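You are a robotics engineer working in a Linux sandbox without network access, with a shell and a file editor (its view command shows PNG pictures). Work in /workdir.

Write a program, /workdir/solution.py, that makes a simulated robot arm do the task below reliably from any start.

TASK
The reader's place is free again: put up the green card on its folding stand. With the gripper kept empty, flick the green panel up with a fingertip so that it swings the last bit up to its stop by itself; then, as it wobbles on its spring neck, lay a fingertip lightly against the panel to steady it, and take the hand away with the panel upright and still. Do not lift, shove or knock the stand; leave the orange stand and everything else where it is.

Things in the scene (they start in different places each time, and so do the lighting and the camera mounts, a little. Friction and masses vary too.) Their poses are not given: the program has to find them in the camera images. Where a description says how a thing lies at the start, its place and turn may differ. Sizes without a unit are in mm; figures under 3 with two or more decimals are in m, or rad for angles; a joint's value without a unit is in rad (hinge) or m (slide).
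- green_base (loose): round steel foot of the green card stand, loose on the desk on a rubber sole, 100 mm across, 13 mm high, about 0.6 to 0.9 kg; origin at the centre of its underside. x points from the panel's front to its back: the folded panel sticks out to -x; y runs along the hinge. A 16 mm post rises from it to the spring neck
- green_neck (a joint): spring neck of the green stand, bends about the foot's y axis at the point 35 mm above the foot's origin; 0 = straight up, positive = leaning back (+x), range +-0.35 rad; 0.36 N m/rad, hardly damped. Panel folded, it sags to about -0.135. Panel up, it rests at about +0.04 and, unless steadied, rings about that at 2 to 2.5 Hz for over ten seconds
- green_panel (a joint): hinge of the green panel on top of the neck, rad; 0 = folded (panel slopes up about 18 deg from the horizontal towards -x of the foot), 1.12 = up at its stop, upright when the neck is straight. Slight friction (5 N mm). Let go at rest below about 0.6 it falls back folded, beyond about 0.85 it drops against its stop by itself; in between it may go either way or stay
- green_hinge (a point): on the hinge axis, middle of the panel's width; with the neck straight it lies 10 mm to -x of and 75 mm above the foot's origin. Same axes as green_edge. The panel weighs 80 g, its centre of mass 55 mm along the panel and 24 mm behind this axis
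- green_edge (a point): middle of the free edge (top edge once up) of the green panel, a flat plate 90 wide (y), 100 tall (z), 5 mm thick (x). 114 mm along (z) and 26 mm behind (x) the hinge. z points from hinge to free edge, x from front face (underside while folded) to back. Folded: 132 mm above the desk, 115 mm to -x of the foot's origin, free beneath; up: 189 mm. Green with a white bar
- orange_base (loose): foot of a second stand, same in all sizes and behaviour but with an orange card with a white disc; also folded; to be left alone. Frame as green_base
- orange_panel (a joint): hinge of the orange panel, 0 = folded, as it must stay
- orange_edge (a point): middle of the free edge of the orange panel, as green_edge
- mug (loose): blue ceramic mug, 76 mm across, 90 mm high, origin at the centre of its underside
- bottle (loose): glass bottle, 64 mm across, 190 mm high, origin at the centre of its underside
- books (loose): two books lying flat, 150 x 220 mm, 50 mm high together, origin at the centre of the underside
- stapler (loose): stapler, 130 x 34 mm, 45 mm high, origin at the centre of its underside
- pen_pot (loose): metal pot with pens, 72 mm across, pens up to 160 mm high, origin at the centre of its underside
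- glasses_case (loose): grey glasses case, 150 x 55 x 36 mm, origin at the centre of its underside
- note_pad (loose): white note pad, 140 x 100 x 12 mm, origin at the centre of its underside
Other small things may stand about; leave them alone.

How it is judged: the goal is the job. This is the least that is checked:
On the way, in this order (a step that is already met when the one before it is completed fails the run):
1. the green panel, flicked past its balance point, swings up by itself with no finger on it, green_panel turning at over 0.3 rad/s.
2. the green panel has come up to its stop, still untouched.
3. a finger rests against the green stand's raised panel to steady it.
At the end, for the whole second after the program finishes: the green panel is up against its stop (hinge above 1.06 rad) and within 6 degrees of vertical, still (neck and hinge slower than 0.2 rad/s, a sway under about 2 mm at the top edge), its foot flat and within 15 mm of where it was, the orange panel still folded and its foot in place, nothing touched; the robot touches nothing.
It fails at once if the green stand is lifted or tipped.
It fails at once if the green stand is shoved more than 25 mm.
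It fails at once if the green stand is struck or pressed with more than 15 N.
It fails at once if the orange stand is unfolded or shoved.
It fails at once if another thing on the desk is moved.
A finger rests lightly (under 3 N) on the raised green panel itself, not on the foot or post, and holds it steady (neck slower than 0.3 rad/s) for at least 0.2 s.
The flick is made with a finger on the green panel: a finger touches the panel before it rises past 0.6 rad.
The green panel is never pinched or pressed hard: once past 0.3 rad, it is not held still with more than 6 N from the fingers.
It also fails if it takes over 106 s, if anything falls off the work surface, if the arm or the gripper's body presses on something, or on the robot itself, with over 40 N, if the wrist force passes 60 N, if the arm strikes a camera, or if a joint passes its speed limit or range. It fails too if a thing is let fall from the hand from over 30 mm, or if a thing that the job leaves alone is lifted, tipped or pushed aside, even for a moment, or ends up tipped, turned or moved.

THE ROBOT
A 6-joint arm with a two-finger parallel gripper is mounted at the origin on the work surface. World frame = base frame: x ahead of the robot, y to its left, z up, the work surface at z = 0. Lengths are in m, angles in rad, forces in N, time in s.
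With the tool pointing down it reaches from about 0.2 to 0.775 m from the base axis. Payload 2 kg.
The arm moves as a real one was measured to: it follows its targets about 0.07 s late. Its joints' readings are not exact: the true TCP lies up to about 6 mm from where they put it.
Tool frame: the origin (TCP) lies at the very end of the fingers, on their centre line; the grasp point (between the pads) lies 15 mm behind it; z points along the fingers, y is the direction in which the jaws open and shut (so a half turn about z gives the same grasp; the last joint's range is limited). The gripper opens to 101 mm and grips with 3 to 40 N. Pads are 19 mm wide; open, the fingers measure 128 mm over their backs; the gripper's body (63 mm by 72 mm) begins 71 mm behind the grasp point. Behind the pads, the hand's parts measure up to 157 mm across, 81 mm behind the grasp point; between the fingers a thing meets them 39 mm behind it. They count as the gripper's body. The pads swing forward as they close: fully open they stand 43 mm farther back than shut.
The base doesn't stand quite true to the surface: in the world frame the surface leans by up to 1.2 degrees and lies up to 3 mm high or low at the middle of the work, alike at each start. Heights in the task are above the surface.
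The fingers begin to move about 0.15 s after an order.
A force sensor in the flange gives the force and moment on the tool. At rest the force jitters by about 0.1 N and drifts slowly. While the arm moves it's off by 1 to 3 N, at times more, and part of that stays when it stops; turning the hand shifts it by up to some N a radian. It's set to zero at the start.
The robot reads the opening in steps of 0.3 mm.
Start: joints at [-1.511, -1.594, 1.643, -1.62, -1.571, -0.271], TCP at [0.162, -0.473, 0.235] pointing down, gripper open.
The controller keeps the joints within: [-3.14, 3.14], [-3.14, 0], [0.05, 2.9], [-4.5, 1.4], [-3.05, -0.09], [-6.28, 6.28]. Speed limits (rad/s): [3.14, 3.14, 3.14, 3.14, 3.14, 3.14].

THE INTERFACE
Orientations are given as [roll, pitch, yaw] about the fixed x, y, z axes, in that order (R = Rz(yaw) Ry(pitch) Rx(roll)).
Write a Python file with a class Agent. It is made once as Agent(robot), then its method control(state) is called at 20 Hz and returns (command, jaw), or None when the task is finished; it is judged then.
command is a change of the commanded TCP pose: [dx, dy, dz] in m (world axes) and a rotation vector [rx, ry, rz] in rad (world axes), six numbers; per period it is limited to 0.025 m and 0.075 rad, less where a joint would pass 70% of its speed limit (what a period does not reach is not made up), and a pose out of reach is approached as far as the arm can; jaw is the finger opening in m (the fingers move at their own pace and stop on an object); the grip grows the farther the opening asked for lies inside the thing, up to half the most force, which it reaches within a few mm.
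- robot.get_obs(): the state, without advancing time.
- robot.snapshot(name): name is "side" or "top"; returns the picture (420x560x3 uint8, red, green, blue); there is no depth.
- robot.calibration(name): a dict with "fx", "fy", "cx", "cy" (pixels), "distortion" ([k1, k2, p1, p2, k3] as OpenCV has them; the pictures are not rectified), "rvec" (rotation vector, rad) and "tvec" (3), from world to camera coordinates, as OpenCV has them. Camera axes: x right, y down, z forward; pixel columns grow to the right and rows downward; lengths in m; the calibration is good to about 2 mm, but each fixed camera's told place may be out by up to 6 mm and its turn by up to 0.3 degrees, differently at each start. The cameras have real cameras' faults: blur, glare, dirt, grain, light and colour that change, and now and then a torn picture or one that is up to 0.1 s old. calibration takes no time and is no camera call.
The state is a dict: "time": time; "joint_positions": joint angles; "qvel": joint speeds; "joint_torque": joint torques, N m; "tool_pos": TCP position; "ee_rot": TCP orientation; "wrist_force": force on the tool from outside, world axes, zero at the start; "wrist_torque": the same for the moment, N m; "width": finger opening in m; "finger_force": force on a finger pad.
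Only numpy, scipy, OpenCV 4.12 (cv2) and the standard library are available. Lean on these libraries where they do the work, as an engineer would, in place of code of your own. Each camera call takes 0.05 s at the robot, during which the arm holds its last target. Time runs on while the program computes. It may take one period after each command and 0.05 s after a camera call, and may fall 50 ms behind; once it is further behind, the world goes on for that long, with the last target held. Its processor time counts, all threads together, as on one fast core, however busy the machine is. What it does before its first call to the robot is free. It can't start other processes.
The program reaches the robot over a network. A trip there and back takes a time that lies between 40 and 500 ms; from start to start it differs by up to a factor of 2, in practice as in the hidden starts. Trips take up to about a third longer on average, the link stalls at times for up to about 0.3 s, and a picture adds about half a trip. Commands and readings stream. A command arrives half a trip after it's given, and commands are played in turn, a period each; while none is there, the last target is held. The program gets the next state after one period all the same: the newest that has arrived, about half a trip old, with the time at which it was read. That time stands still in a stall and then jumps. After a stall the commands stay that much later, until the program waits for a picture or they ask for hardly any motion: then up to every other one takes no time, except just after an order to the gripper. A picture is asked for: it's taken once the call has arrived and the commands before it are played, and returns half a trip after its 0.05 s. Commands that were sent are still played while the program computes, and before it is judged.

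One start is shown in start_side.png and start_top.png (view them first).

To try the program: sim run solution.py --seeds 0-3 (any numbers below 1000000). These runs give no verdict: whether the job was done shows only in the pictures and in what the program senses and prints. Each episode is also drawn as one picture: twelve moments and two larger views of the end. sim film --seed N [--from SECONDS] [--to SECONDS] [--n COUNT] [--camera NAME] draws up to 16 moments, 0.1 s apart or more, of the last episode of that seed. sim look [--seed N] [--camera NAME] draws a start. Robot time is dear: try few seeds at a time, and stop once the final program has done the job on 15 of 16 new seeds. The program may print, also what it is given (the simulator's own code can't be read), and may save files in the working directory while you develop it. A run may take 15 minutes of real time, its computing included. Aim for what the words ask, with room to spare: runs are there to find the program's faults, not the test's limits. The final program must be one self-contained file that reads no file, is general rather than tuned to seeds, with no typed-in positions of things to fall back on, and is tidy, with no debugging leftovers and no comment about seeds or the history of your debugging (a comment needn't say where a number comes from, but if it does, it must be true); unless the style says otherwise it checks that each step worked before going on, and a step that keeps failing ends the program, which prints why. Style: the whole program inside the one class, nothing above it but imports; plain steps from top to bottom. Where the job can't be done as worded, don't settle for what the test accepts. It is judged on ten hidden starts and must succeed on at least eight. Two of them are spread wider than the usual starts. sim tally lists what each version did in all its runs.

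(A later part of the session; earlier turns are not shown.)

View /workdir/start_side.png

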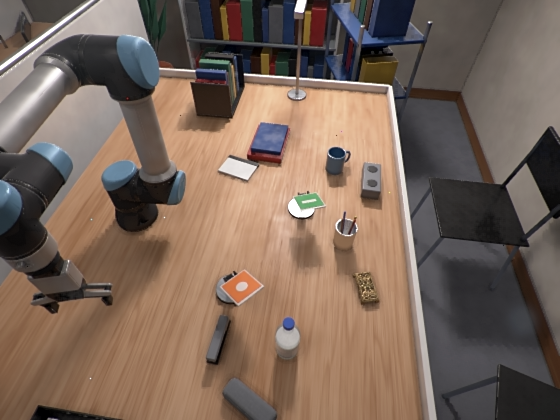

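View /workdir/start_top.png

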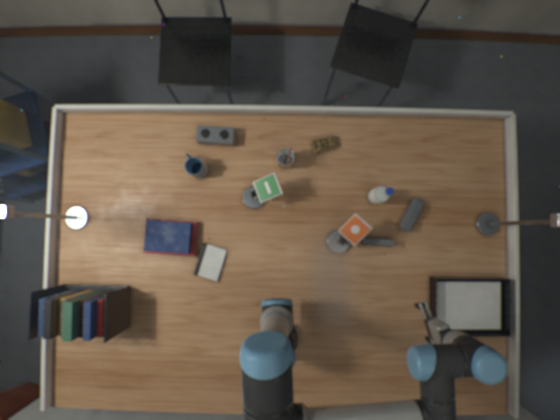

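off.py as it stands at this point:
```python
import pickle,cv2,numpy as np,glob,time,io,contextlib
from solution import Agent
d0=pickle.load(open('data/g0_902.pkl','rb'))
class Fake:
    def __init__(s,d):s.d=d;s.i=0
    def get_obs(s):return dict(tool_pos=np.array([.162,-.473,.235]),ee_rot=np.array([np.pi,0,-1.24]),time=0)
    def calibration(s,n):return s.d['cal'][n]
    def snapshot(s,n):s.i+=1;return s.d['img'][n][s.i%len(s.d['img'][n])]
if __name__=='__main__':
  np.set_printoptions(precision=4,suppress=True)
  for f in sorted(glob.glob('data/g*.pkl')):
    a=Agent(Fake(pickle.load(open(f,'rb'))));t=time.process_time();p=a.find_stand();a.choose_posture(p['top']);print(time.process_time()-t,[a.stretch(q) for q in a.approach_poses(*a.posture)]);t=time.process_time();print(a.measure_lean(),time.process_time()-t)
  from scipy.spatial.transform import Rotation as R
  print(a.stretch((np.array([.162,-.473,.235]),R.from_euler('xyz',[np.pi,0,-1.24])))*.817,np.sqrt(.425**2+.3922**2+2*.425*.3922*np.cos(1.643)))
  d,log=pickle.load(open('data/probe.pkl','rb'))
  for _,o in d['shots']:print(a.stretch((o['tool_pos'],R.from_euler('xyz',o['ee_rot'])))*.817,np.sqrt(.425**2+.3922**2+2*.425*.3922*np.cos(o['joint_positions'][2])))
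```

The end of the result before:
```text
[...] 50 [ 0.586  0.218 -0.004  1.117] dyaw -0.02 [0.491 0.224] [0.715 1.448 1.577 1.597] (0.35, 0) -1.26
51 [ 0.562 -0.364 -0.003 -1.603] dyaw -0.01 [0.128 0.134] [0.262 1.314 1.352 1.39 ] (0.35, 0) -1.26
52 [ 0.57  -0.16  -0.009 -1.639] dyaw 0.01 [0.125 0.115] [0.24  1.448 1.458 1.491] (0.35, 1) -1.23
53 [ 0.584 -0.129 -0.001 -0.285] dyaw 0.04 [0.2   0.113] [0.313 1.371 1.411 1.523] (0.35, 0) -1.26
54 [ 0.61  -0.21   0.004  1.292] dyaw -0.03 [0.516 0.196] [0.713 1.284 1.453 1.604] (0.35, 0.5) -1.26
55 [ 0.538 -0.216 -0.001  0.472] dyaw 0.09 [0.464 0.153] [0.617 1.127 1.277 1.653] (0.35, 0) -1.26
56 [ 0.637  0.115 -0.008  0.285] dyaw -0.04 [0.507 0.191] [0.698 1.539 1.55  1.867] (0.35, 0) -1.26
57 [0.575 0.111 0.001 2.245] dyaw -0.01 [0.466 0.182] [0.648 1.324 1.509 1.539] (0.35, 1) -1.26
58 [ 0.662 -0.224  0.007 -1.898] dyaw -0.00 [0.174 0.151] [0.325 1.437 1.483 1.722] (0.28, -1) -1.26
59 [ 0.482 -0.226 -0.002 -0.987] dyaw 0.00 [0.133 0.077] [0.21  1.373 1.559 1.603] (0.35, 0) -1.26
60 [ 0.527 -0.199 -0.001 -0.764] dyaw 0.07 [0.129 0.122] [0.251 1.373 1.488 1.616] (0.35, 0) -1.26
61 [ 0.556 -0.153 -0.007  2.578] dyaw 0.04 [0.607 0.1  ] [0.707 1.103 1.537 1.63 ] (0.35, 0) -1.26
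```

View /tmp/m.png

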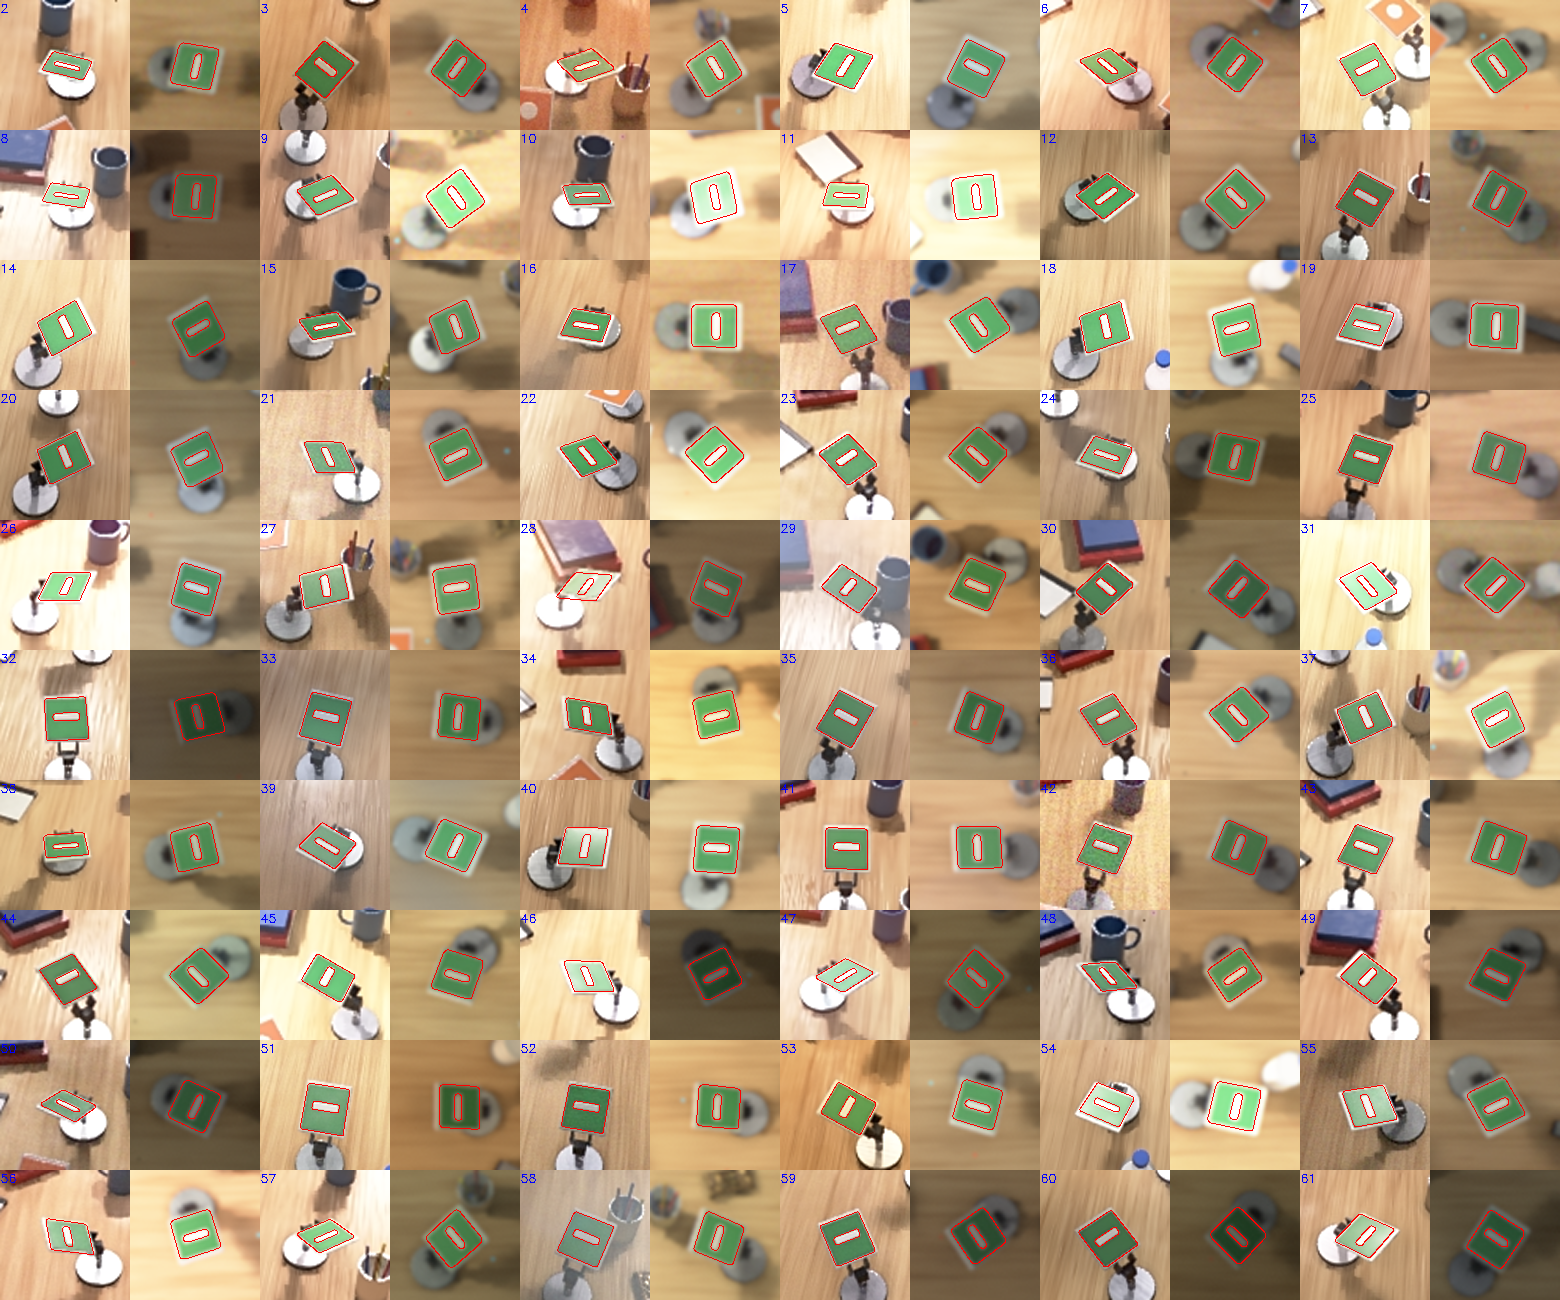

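```bash
cd /workdir; mkdir -p rec; cat > wrap.txt <<'E'


Base = Agent
import pickle, os
class Rec:
    def __init__(s, r): s.r=r; s.shots=[]; s.a=None
    def get_obs(s): return s.r.get_obs()
    def calibration(s,n): return s.r.calibration(n)
    def snapshot(s,n):
        im=s.r.snapshot(n); s.shots.append((n,im,s.r.get_obs())); return im
class Agent(Base):
    def __init__(s, r):
        s.log=[]; Base.__init__(s, Rec(r))
    def flick(s,*a):
        print('flick at %.1f'%s.state['time']); yield from Base.flick(s,*a)
    def steady(s,*a):
        print('steady at %.1f'%s.state['time']); r = yield from Base.steady(s,*a); print('steady end %.1f'%s.state['time']); return r
    def control(s, st):
        s.log.append(st); c=Base.control(s,st)
        if c is None:
            f='/workdir/rec/r%02d.pkl'%len(os.listdir('/workdir/rec')); f=f.replace('.pkl','_%d.pkl'%os.getpid()); print(f)
            pickle.dump(dict(cal=s.calibration,shots=s.robot.shots,log=s.log,stand=s.stand,seen=s.seen_stand,posture=s.posture,half=s.half_turn),open(f,'wb'))
        return c
E
cat solution.py wrap.txt > dev.py; sim run dev.py --seeds 0-1
```

```text
seed 0: ran (35.3 s, 0.38 s of it while the program computed)
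  peaks (forces smoothed over 0.04 s; joint_speed as a share of its limit): {'wrist_N': 3.54, 'joint_speed': 0.45}
  printed:
    Green stand at x 0.476, y 0.251, z 0.000, yaw -2.92.
    The hand tilts 0.35 rad, side 0.
    flick at 10.2
    Flicked: the panel leans 0.07 rad.
    steady at 11.8
    steady end 26.6
    Steadied: the top edge sways 0.0 mm.
    Done: the green card is up and still. 0.07
    /workdir/rec/r00_14754.pkl
seed 1: ran (34.23 s, 0.38 s of it while the program computed)
  peaks (forces smoothed over 0.04 s; joint_speed as a share of its limit): {'wrist_N': 3.28, 'joint_speed': 0.43}
  printed:
    Green stand at x 0.452, y -0.088, z -0.003, yaw 1.56.
    The hand tilts 0.35 rad, side -1.
    flick at 9.1
    Flicked: the panel leans 0.14 rad.
    steady at 10.7
    steady end 25.5
    Steadied: the top edge sways 0.0 mm.
    Done: the green card is up and still. 0.04
    /workdir/rec/r01_14755.pkl
seed 0 drawn, picture: /workdir/pics/film_5_0.png
seed 1 drawn, picture: /workdir/pics/film_5_1.png
2 run
```

```bash
cd /workdir; sim film --seed 0 --from 10.3 --to 11.8 --n 16 --camera side
```

View /workdir/pics/film_5_0.png

```text
picture: /workdir/pics/part_0_0.png
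```

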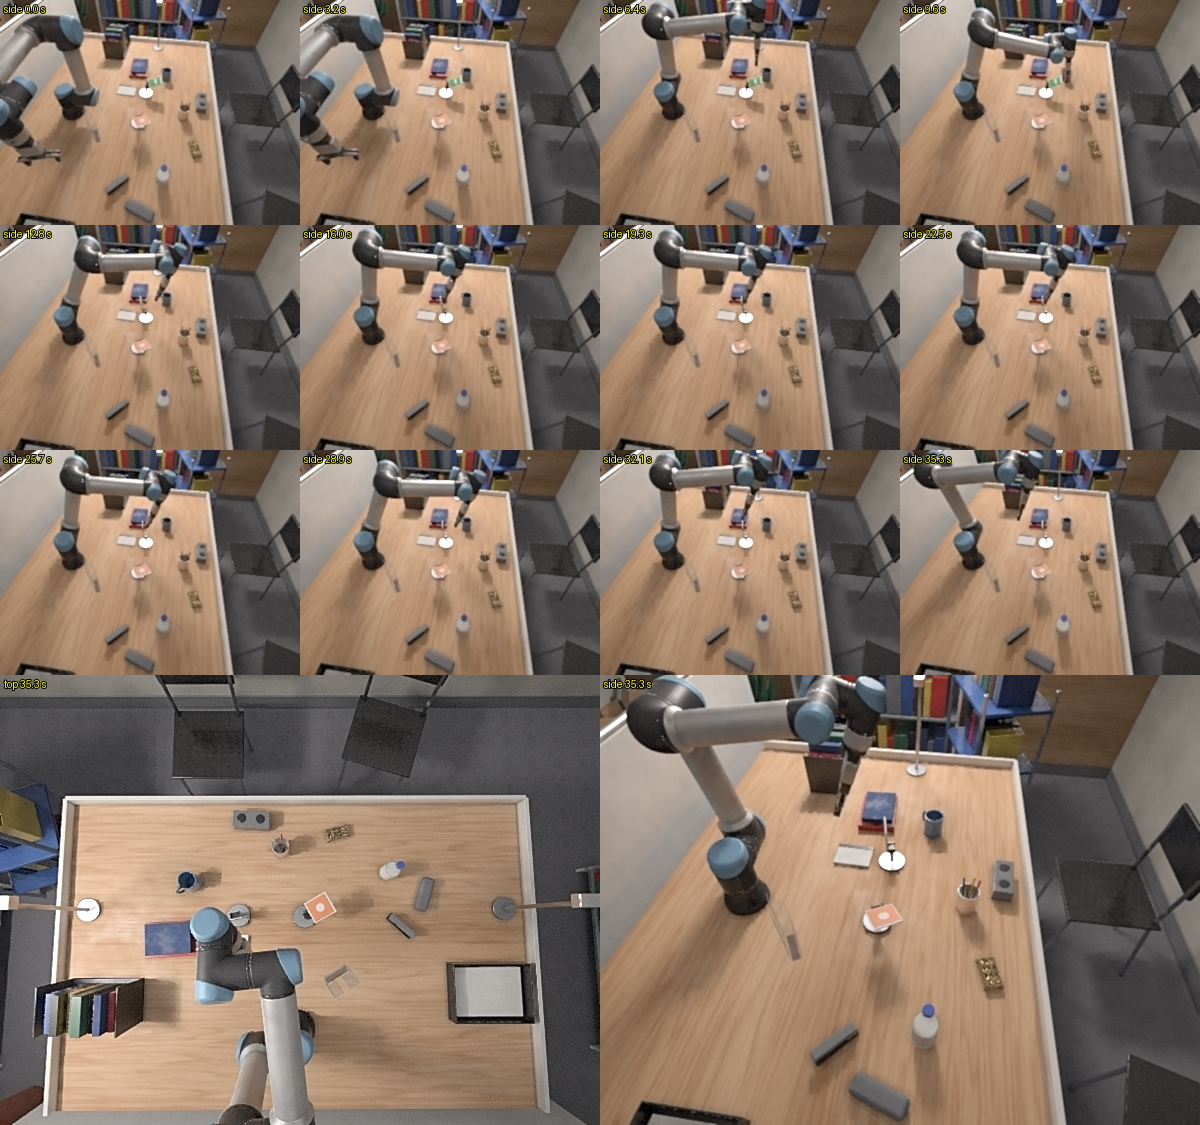

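```bash
cd /workdir; cat > zoom.py <<'E'
import cv2,numpy as np,sys
im=cv2.imread(sys.argv[1]);print(im.shape);x,y,h=map(float,sys.argv[2:5])
W=im.shape[1]//4;H=W*3//4;k=W/560;t=[]
for i in range(16):
    c=im[i//4*H:i//4*H+H,i%4*W:i%4*W+W]
    if c.shape[0]<H:c=np.zeros((H,W,3),np.uint8)
    a=cv2.resize(c[int((y-h)*k):int((y+h)*k),int((x-h)*k):int((x+h)*k)],(300,300),interpolation=cv2.INTER_CUBIC);a[:14,:70]=c[:14,:70];t.append(a)
cv2.imwrite('/tmp/z.png',np.vstack([np.hstack(t[i*4:i*4+4]) for i in range(4)]))
E
python3 zoom.py pics/part_0_0.png 285 145 45
cat > shots.py <<'E'
from off import *
import sys
def load(f):
    d=pickle.load(open(f,'rb'));a=Agent(Fake(d));a.stand=d['stand'];a.seen_stand=d['seen'];a.posture=d['posture'];a.half_turn=d['half'];return d,a
if __name__=='__main__':
  rows=[]
  for f in sys.argv[1:]:
    d,a=load(f)
    for n in('side','top'):
        w=a.window(n,a.to_world([0,0,.14],a.seen_stand[n]),.09)
        r=[cv2.resize(im[w][...,::-1],(200,200),interpolation=cv2.INTER_CUBIC) for m,im,o in d['shots'] if m==n][2:10]
        rows.append(np.hstack(r+[r[0]*0]*(8-len(r))))
  cv2.imwrite('/tmp/m.png',np.vstack(rows))
E
python3 shots.py rec/*
```

View /tmp/z.png

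View /tmp/m.png

```text
(900, 1200, 3)
```

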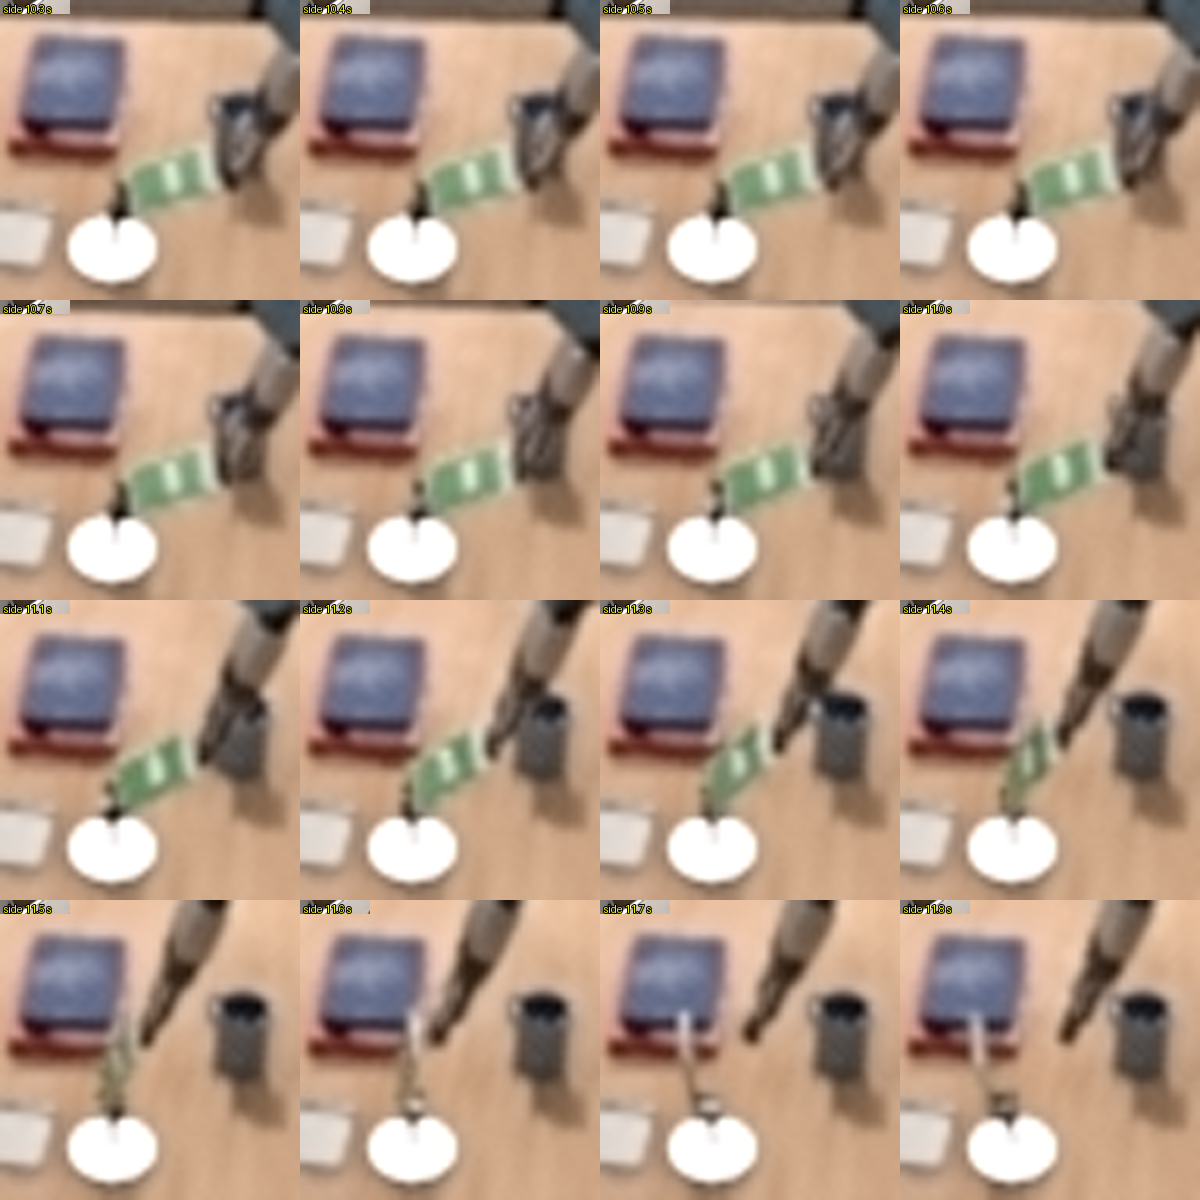

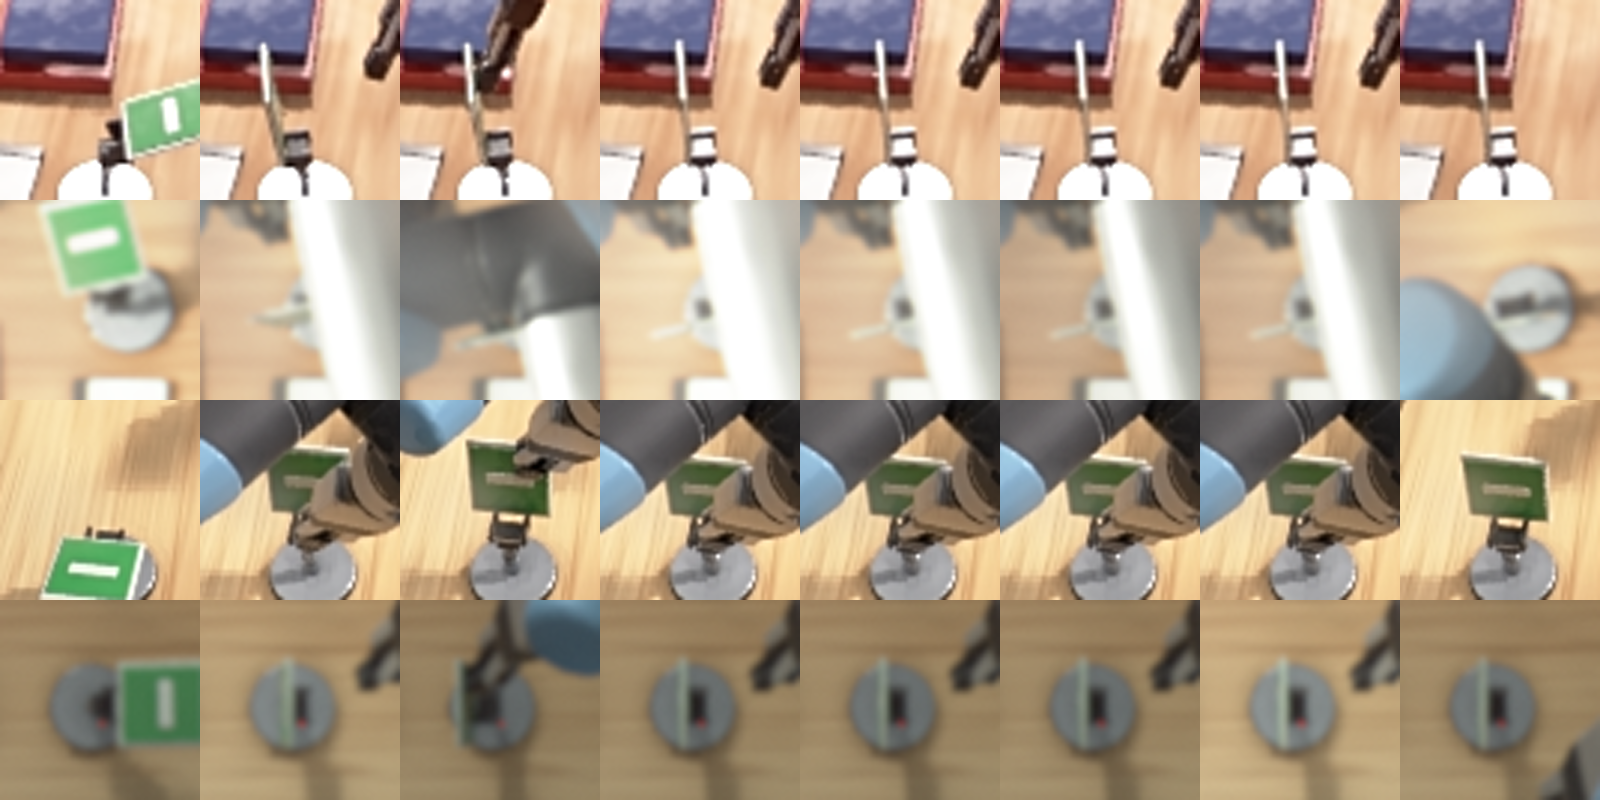

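```bash
cd /workdir; cat > edge.py <<'E'
from shots import *
from scipy.ndimage import map_coordinates
np.set_printoptions(precision=3,suppress=True,linewidth=180)
leans=np.arange(-0.15,0.33,0.002)
def prof(a,n,im):
    b=np.log(im[...,2].astype(np.float32)+10)
    r=cv2.GaussianBlur(b,(0,0),.8)-cv2.GaussianBlur(b,(0,0),2.5)
    e=[[0,y,.048] for y in np.linspace(-.04,.04,17)]
    P=np.array([a.card_points(e,l) for l in leans]).reshape(-1,3)
    u=a.project(n,a.to_world(P,a.seen_stand[n]))
    v=cv2.remap(r,u.reshape(len(leans),-1,2).astype(np.float32),None,cv2.INTER_CUBIC)
    return v.mean(1)
for f in sys.argv[1:]:
    d,a=load(f);print(f,a.stand)
    for n in('side','top'):
        p=np.array([prof(a,n,im) for m,im,o in d['shots'] if m==n][3:])
        print(n,leans[p.argmax(1)],p.max(1))
E
python3 edge.py rec/*; sim run dev.py --seeds 57-58; sim run dev.py --seeds 5;  sim run dev.py --seeds 31; sim run dev.py --seeds 67; python3 edge.py rec/r0[2-9]*; python3 shots.py rec/r0[2-6]*
```

View /tmp/m.png

```text
rec/r00_14754.pkl [ 0.476  0.251  0.    -2.918]
side [0.15  0.126 0.046 0.046 0.046 0.046 0.046] [0.547 0.577 0.587 0.572 0.585 0.585 0.609]
top [-0.062  0.134  0.052  0.054  0.054  0.052  0.062] [0.038 0.106 0.044 0.046 0.046 0.045 0.046]
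rec/r01_14755.pkl [ 0.452 -0.088 -0.003  1.56 ]
side [ 0.15  -0.15   0.038  0.04   0.042  0.042  0.044] [0.239 0.161 0.227 0.23  0.227 0.236 0.273]
top [0.01  0.22  0.052 0.052 0.052 0.052 0.052] [0.087 0.163 0.135 0.135 0.136 0.137 0.132]
seed 57: ran (32.67 s, 0.41 s of it while the program computed)
  peaks (forces smoothed over 0.04 s; joint_speed as a share of its limit): {'wrist_N': 3.28, 'joint_speed': 0.34}
  printed:
    Green stand at x 0.571, y 0.137, z -0.000, yaw 2.25.
    The hand tilts 0.35 rad, side 1.
    flick at 10.1
    Flicked: the panel leans -0.53 rad.
    flick at 15.8
    Flicked: the panel leans -0.66 rad.
    flick at 21.6
    Flicked: the panel leans -0.66 rad.
    Giving up: the panel does not stay up
    /workdir/rec/r02_18650.pkl
seed 58: ran (43.69 s, 0.47 s of it while the program computed)
  peaks (forces smoothed over 0.04 s; joint_speed as a share of its limit): {'wrist_N': 2.74, 'joint_speed': 0.32}
  printed:
    Green stand at x 0.666, y -0.207, z 0.001, yaw -1.86.
    The hand tilts 0.35 rad, side -1.
    flick at 13.4
    Flicked: the panel leans 0.17 rad.
    steady at 15.1
    steady end 31.5
    Steadied: the top edge sways 0.0 mm.
    Done: the green card is up and still. 0.04
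    /workdir/rec/r03_18651.pkl
seed 57 drawn, picture: /workdir/pics/film_7_57.png
seed 58 drawn, picture: /workdir/pics/film_7_58.png
2 run
seed 5: ran (36.22 s, 0.38 s of it while the program computed)
  peaks (forces smoothed over 0.04 s; joint_speed as a share of its limit): {'wrist_N': 2.96, 'joint_speed': 0.49}
  printed:
    Green stand at x 0.564, y -0.214, z 0.001, yaw 2.69.
    The hand tilts 0.28 rad, side 0.
    flick at 9.7
    Flicked: the panel leans 0.17 rad.
    steady at 11.4
    steady end 26.4
    Steadied: the top edge sways 0.0 mm.
    Done: the green card is up and still. 0.07
    /workdir/rec/r04_21396.pkl
seed 5 drawn, picture: /workdir/pics/film_8_5.png
1 run
seed 31: ran (37.16 s, 0.41 s of it while the program computed)
  peaks (forces smoothed over 0.04 s; joint_speed as a share of its limit): {'wrist_N': 3.02, 'joint_speed': 0.31}
  printed:
    Green stand at x 0.650, y -0.223, z 0.000, yaw 0.80.
    The hand tilts 0.35 rad, side 0.5.
    flick at 10.9
    Flicked: the panel leans 0.09 rad.
    steady at 12.6
    steady end 27.5
    Steadied: the top edge sways 0.0 mm.
    Done: the green card is up and still. 0.04
    /workdir/rec/r05_22946.pkl
seed 31 drawn, picture: /workdir/pics/film_9_31.png
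1 run
seed 67: ran (35.02 s, 0.47 s of it while the program computed)
  peaks (forces smoothed over 0.04 s; joint_speed as a share of its limit): {'wrist_N': 3.28, 'joint_speed': 0.34}
  printed:
    Green stand at x 0.483, y -0.295, z -0.001, yaw -0.60.
    The hand tilts 0.35 rad, side 0.
    flick at 9.1
    Flicked: the panel leans 0.14 rad.
    steady at 10.7
    steady end 25.9
    Steadied: the top edge sways 0.0 mm.
    Done: the green card is up and still. 0.04
    /workdir/rec/r06_24510.pkl
seed 67 drawn, picture: /workdir/pics/film_10_67.png
1 run
rec/r02_18650.pkl [ 0.571  0.137 -0.     2.249]
side [-0.15 -0.07  0.02] [0.096 0.101 0.089]
top [-0.052 -0.006  0.08 ] [0.166 0.17  0.179]
rec/r03_18651.pkl [ 0.666 -0.207  0.001 -1.865]
side [0.162 0.16  0.044 0.046 0.044 0.046 0.042] [0.126 0.151 0.173 0.163 0.172 0.166 0.168]
top [0.152 0.156 0.036 0.038 0.036 0.038 0.036] [0.16  0.158 0.171 0.169 0.171 0.169 0.169]
rec/r04_21396.pkl [ 0.564 -0.214  0.001  2.687]
side [0.138 0.15  0.05  0.05  0.052 0.05  0.05 ] [0.21  0.211 0.249 0.25  0.252 0.252 0.238]
top [-0.076  0.16   0.054  0.054  0.05   0.054  0.05 ] [0.149 0.116 0.146 0.145 0.136 0.146 0.125]
rec/r05_22946.pkl [ 0.65  -0.223  0.     0.796]
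side [0.086 0.176 0.046 0.046 0.046 0.046 0.046] [0.194 0.24  0.222 0.222 0.221 0.219 0.215]
top [0.    0.182 0.058 0.06  0.06  0.046 0.056] [0.15  0.173 0.115 0.123 0.111 0.165 0.13 ]
rec/r06_24510.pkl [ 0.483 -0.295 -0.001 -0.596]
side [0.146 0.166 0.046 0.046 0.046 0.046 0.044] [0.17  0.212 0.214 0.224 0.227 0.224 0.264]
top [-0.064  0.168  0.05   0.048  0.05   0.05   0.046] [0.136 0.165 0.145 0.14  0.147 0.147 0.19 ]
```

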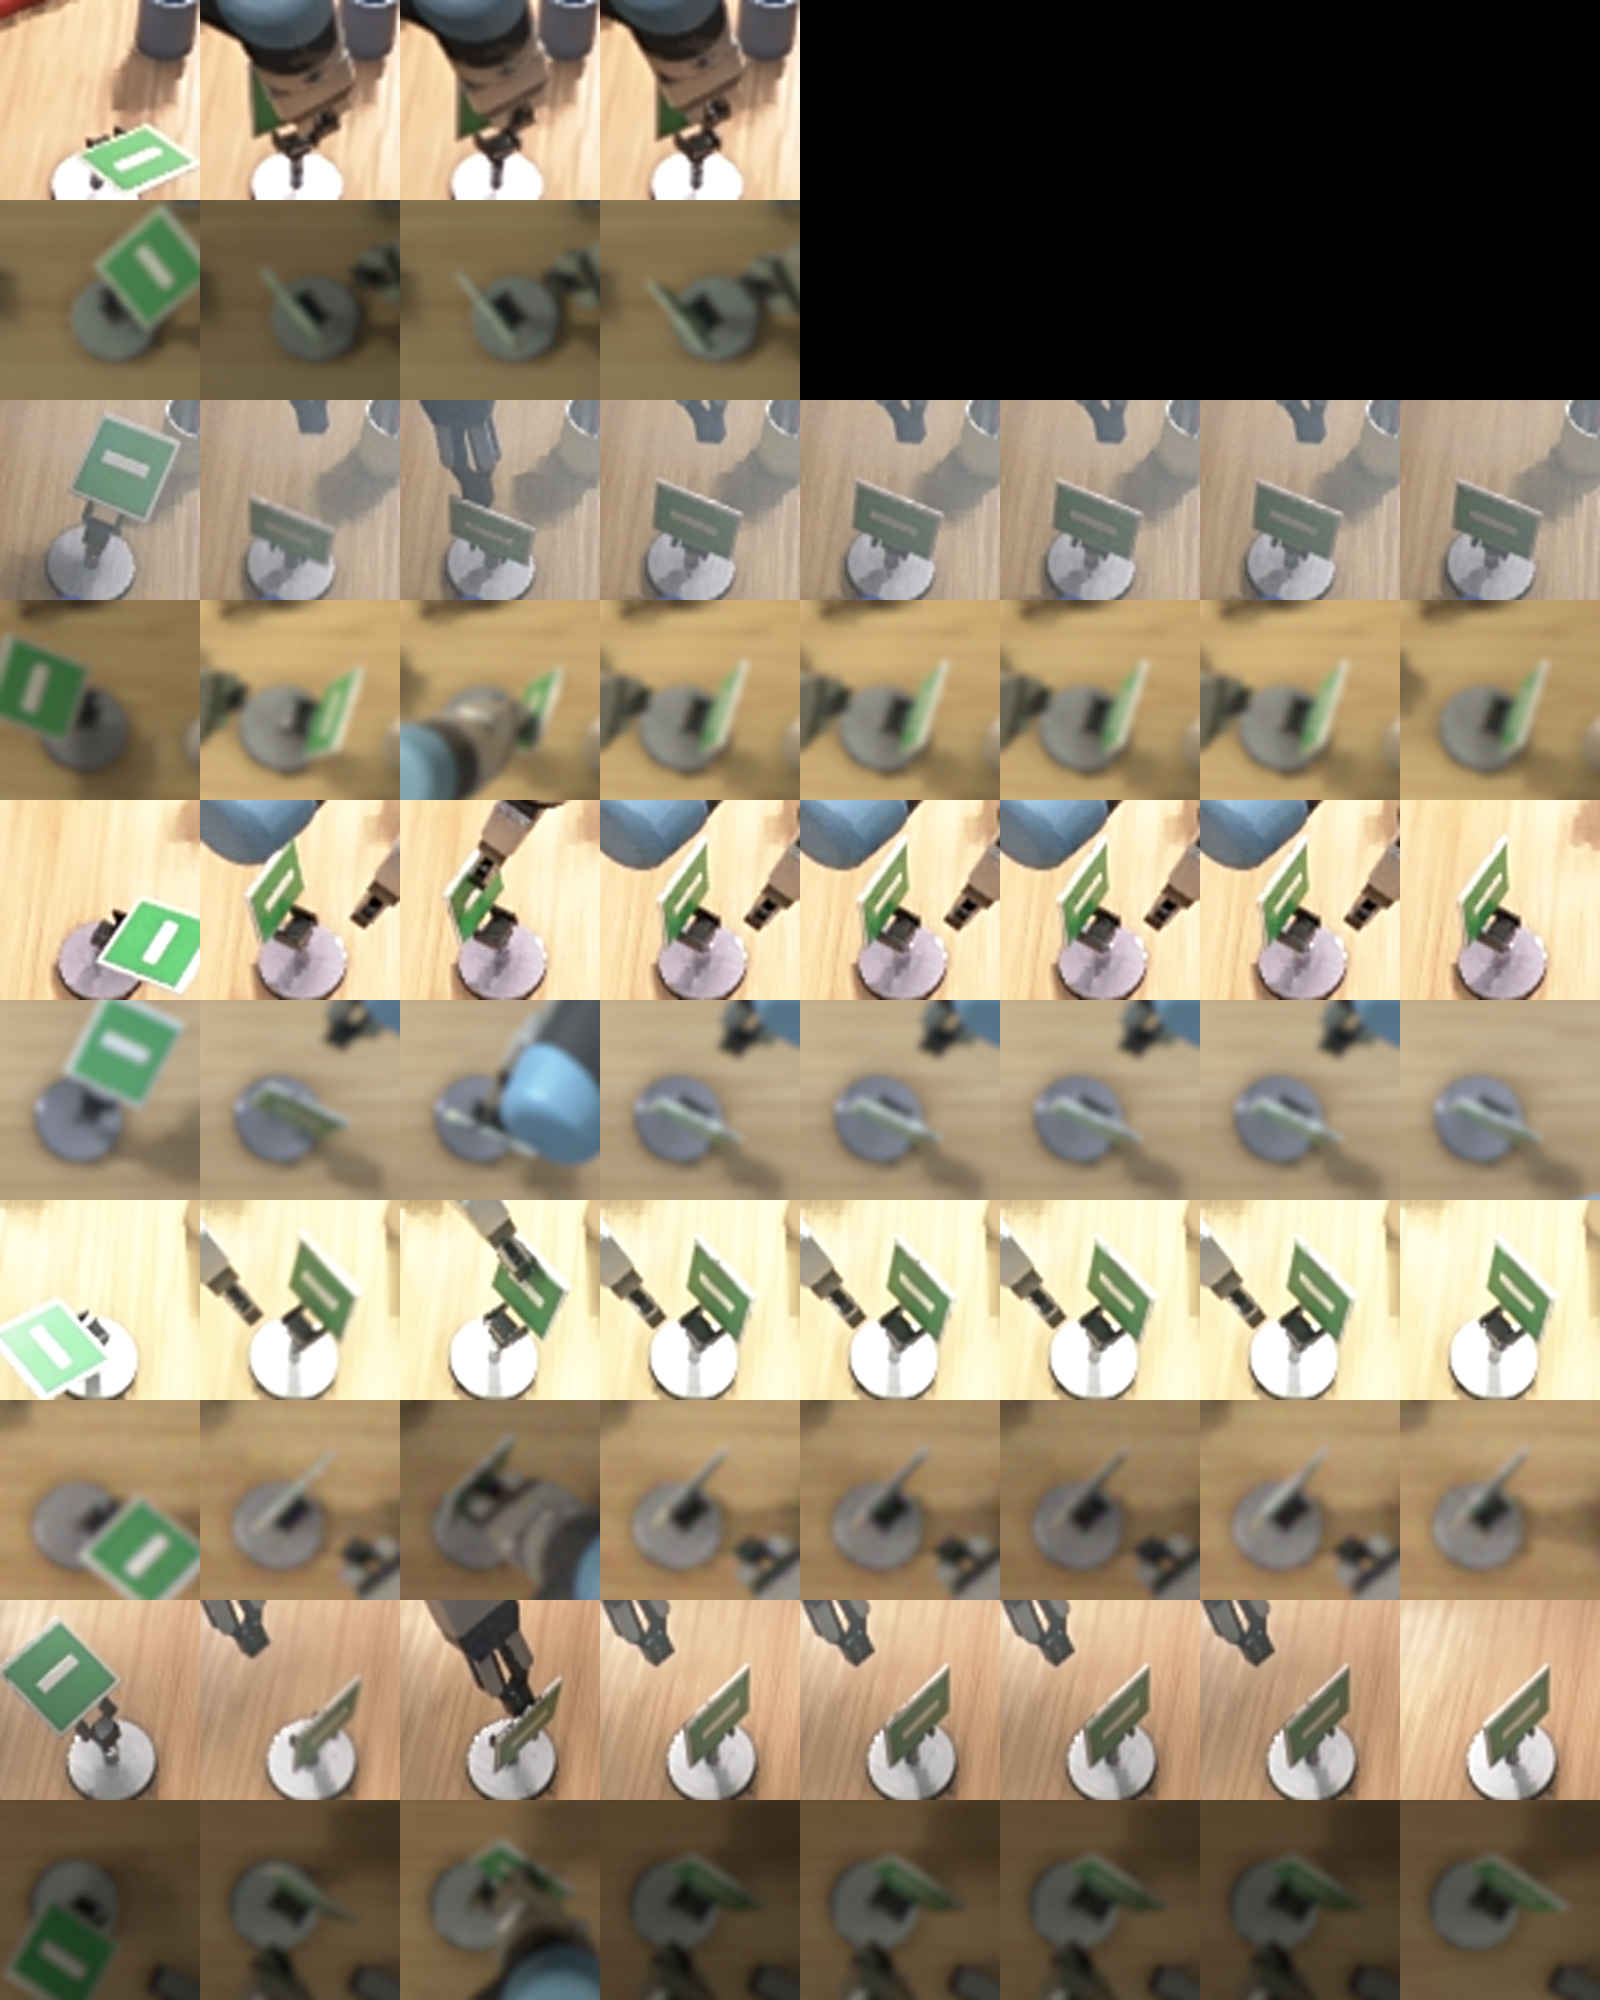

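```bash
cd /workdir; sim film --seed 0 --from 11.4 --to 11.7 --n 4 --camera side; python3 -c "
import cv2,glob,os
f=max(glob.glob('pics/part*'),key=os.path.getmtime);print(f,cv2.imread(f).shape)"; sim film --seed 0 --from 11.45 --to 11.45 --n 1 --camera side;  python3 -c "
import cv2,glob,os
f=max(glob.glob('pics/part*'),key=os.path.getmtime);print(f,cv2.imread(f).shape)"; sim film --seed 0 --camera foo
cat > tr.py <<'E'
from shots import *
d,a=load(sys.argv[1]);t0=float(sys.argv[2])
from scipy.spatial.transform import Rotation as R
for st in d['log']:
    if t0<st['time']<t0+2.2:print('%.3f'%st['time'],(R.from_euler('z',-a.stand[3]).apply(st['tool_pos']-a.stand[:3])*1000).round(1))
E
python3 tr.py rec/r00* 10.4
```

```text
picture: /workdir/pics/part_1_0.png
pics/part_1_0.png (900, 1200, 3)
picture: /workdir/pics/part_2_0.png
pics/part_2_0.png (450, 1200, 3)
10.417 [-132.5    0.    97.8]
10.475 [-132.4    0.    97.8]
10.525 [-132.4    0.    97.9]
10.567 [-1.311e+02  1.000e-01  9.830e+01]
10.617 [-1.277e+02  1.000e-01  1.001e+02]
10.650 [-125.     0.   101.6]
10.700 [-121.    -0.   104.1]
10.775 [-1.158e+02 -1.000e-01  1.089e+02]
10.825 [-113.3   -0.   112.9]
10.858 [-111.6   -0.   115.5]
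10.908 [-108.9    0.   119.5]
10.975 [-104.7    0.   125.1]
11.025 [-101.     0.   129.7]
11.058 [-98.2   0.  132.9]
11.075 [-96.7   0.  134.6]
11.125 [-91.8   0.  139.7]
11.217 [-8.010e+01  1.000e-01  1.489e+02]
11.267 [-72.3   0.  153.6]
11.317 [-63.9   0.  157.9]
11.375 [-53.8   0.  162.4]
11.425 [-44.8   0.  165.6]
11.475 [-35.7   0.  168.3]
11.517 [-28.1   0.  170.1]
11.550 [-2.320e+01 -1.000e-01  1.712e+02]
11.600 [-22.4  -0.2 172.2]
11.633 [-25.2  -0.2 172.3]
11.683 [-3.250e+01 -1.000e-01  1.723e+02]
11.767 [-48.1  -0.  172. ]
11.817 [-5.590e+01  1.000e-01  1.716e+02]
11.850 [-5.990e+01  1.000e-01  1.715e+02]
refused: cameras: side, top
```

```bash
cd /workdir; cat > zoom2.py <<'E'
import cv2,numpy as np,sys,subprocess
seed,t0,camn,x,y,h=sys.argv[1:7];t0=float(t0);x,y,h=float(x),float(y),float(h);t=[]
for j in range(int(sys.argv[7]) if len(sys.argv)>7 else 2):
    f=subprocess.run(f'sim film --seed {seed} --from {t0+.4*j:.2f} --to {t0+.4*j+.3:.2f} --n 4 --camera {camn}',shell=True,capture_output=True,text=True).stdout.split()[1]
    im=cv2.imread(f);k=600/560
    for i in range(4):
        c=im[i//2*450:i//2*450+450,i%2*600:i%2*600+600]
        a=cv2.resize(c[int((y-h)*k):int((y+h)*k),int((x-h)*k):int((x+h)*k)],(380,380),interpolation=cv2.INTER_CUBIC);a[:14,:70]=c[:14,:70];t.append(a)
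cv2.imwrite('/tmp/z.png',np.vstack([np.hstack(t[i*4:i*4+4]) for i in range(len(t)//4)]))
E
python3 zoom2.py 0 11.1 side 285 145 35 3
```

View /tmp/z.png

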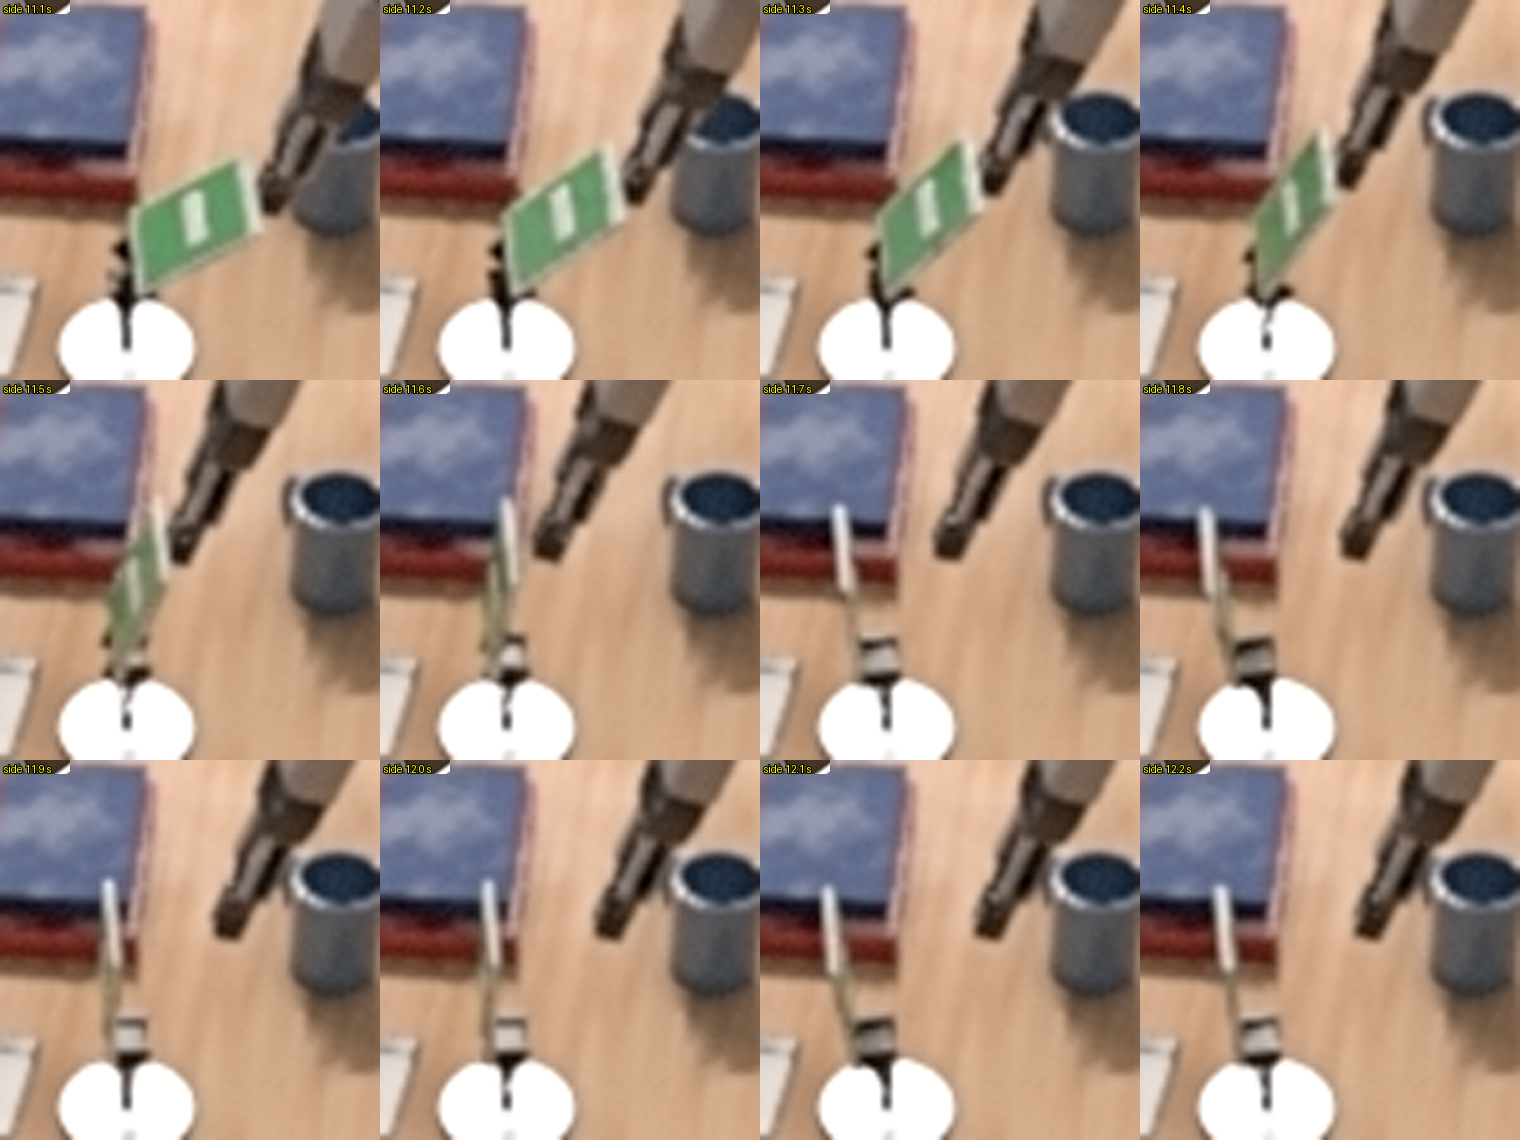

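```bash
cd /workdir; cat > tip.py <<'E'
from shots import *
from scipy.spatial.transform import Rotation as R
import itertools
rows=[]
for f in sys.argv[1:]:
    d,a=load(f);r=[]
    for n,k in(('side',3),('top',3)):
        m,im,o=[s for s in d['shots'] if s[0]==n][k]
        m,im,o=[s for s in d['shots'] if s[0]==n][min(6,len(d['shots'])//2-1)]
        Rt=R.from_euler('xyz',o['ee_rot'])
        P=o['tool_pos']+Rt.apply(list(itertools.product((-.0095,.0095),(-.012,.012),(0,-.03))))
        P=R.from_euler('z',-a.stand[3]).apply(P-a.stand[:3]);u=a.project(n,a.to_world(P,a.seen_stand[n]));c=u.mean(0);z=7
        t=cv2.warpAffine(im[...,::-1],np.array([[z,0,110-z*c[0]],[0,z,110-z*c[1]]]),(220,220),flags=cv2.INTER_CUBIC)
        t=(t*(220/np.percentile(t,95))).clip(0,255).astype(np.uint8)
        cv2.polylines(t,[cv2.convexHull(((u-c)*z+110).astype(np.int32))],True,(0,0,255));r.append(t)
    print(f,a.stand.round(3),(a.seen_stand['side']-a.seen_stand['top']).round(4));rows.append(np.vstack(r))
cv2.imwrite('/tmp/m.png',np.hstack(rows))
E
python3 tip.py rec/*
```

View /tmp/m.png

```text
rec/r00_14754.pkl [ 0.476  0.251  0.    -2.918] [-0.0087 -0.0003  0.     -0.003 ]
rec/r01_14755.pkl [ 0.452 -0.088 -0.003  1.56 ] [ 0.0045 -0.0109  0.      0.0223]
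rec/r02_18650.pkl [ 0.571  0.137 -0.     2.249] [-0.0023 -0.0017  0.     -0.0006]
rec/r03_18651.pkl [ 6.660e-01 -2.070e-01  1.000e-03 -1.865e+00] [-0.0024  0.0052  0.     -0.0168]
rec/r04_21396.pkl [ 5.640e-01 -2.140e-01  1.000e-03  2.687e+00] [ 0.0017  0.0035  0.     -0.0178]
rec/r05_22946.pkl [ 0.65  -0.223  0.     0.796] [-0.0148 -0.0022  0.      0.0068]
rec/r06_24510.pkl [ 0.483 -0.295 -0.001 -0.596] [-0.0039 -0.0025  0.      0.0192]
```

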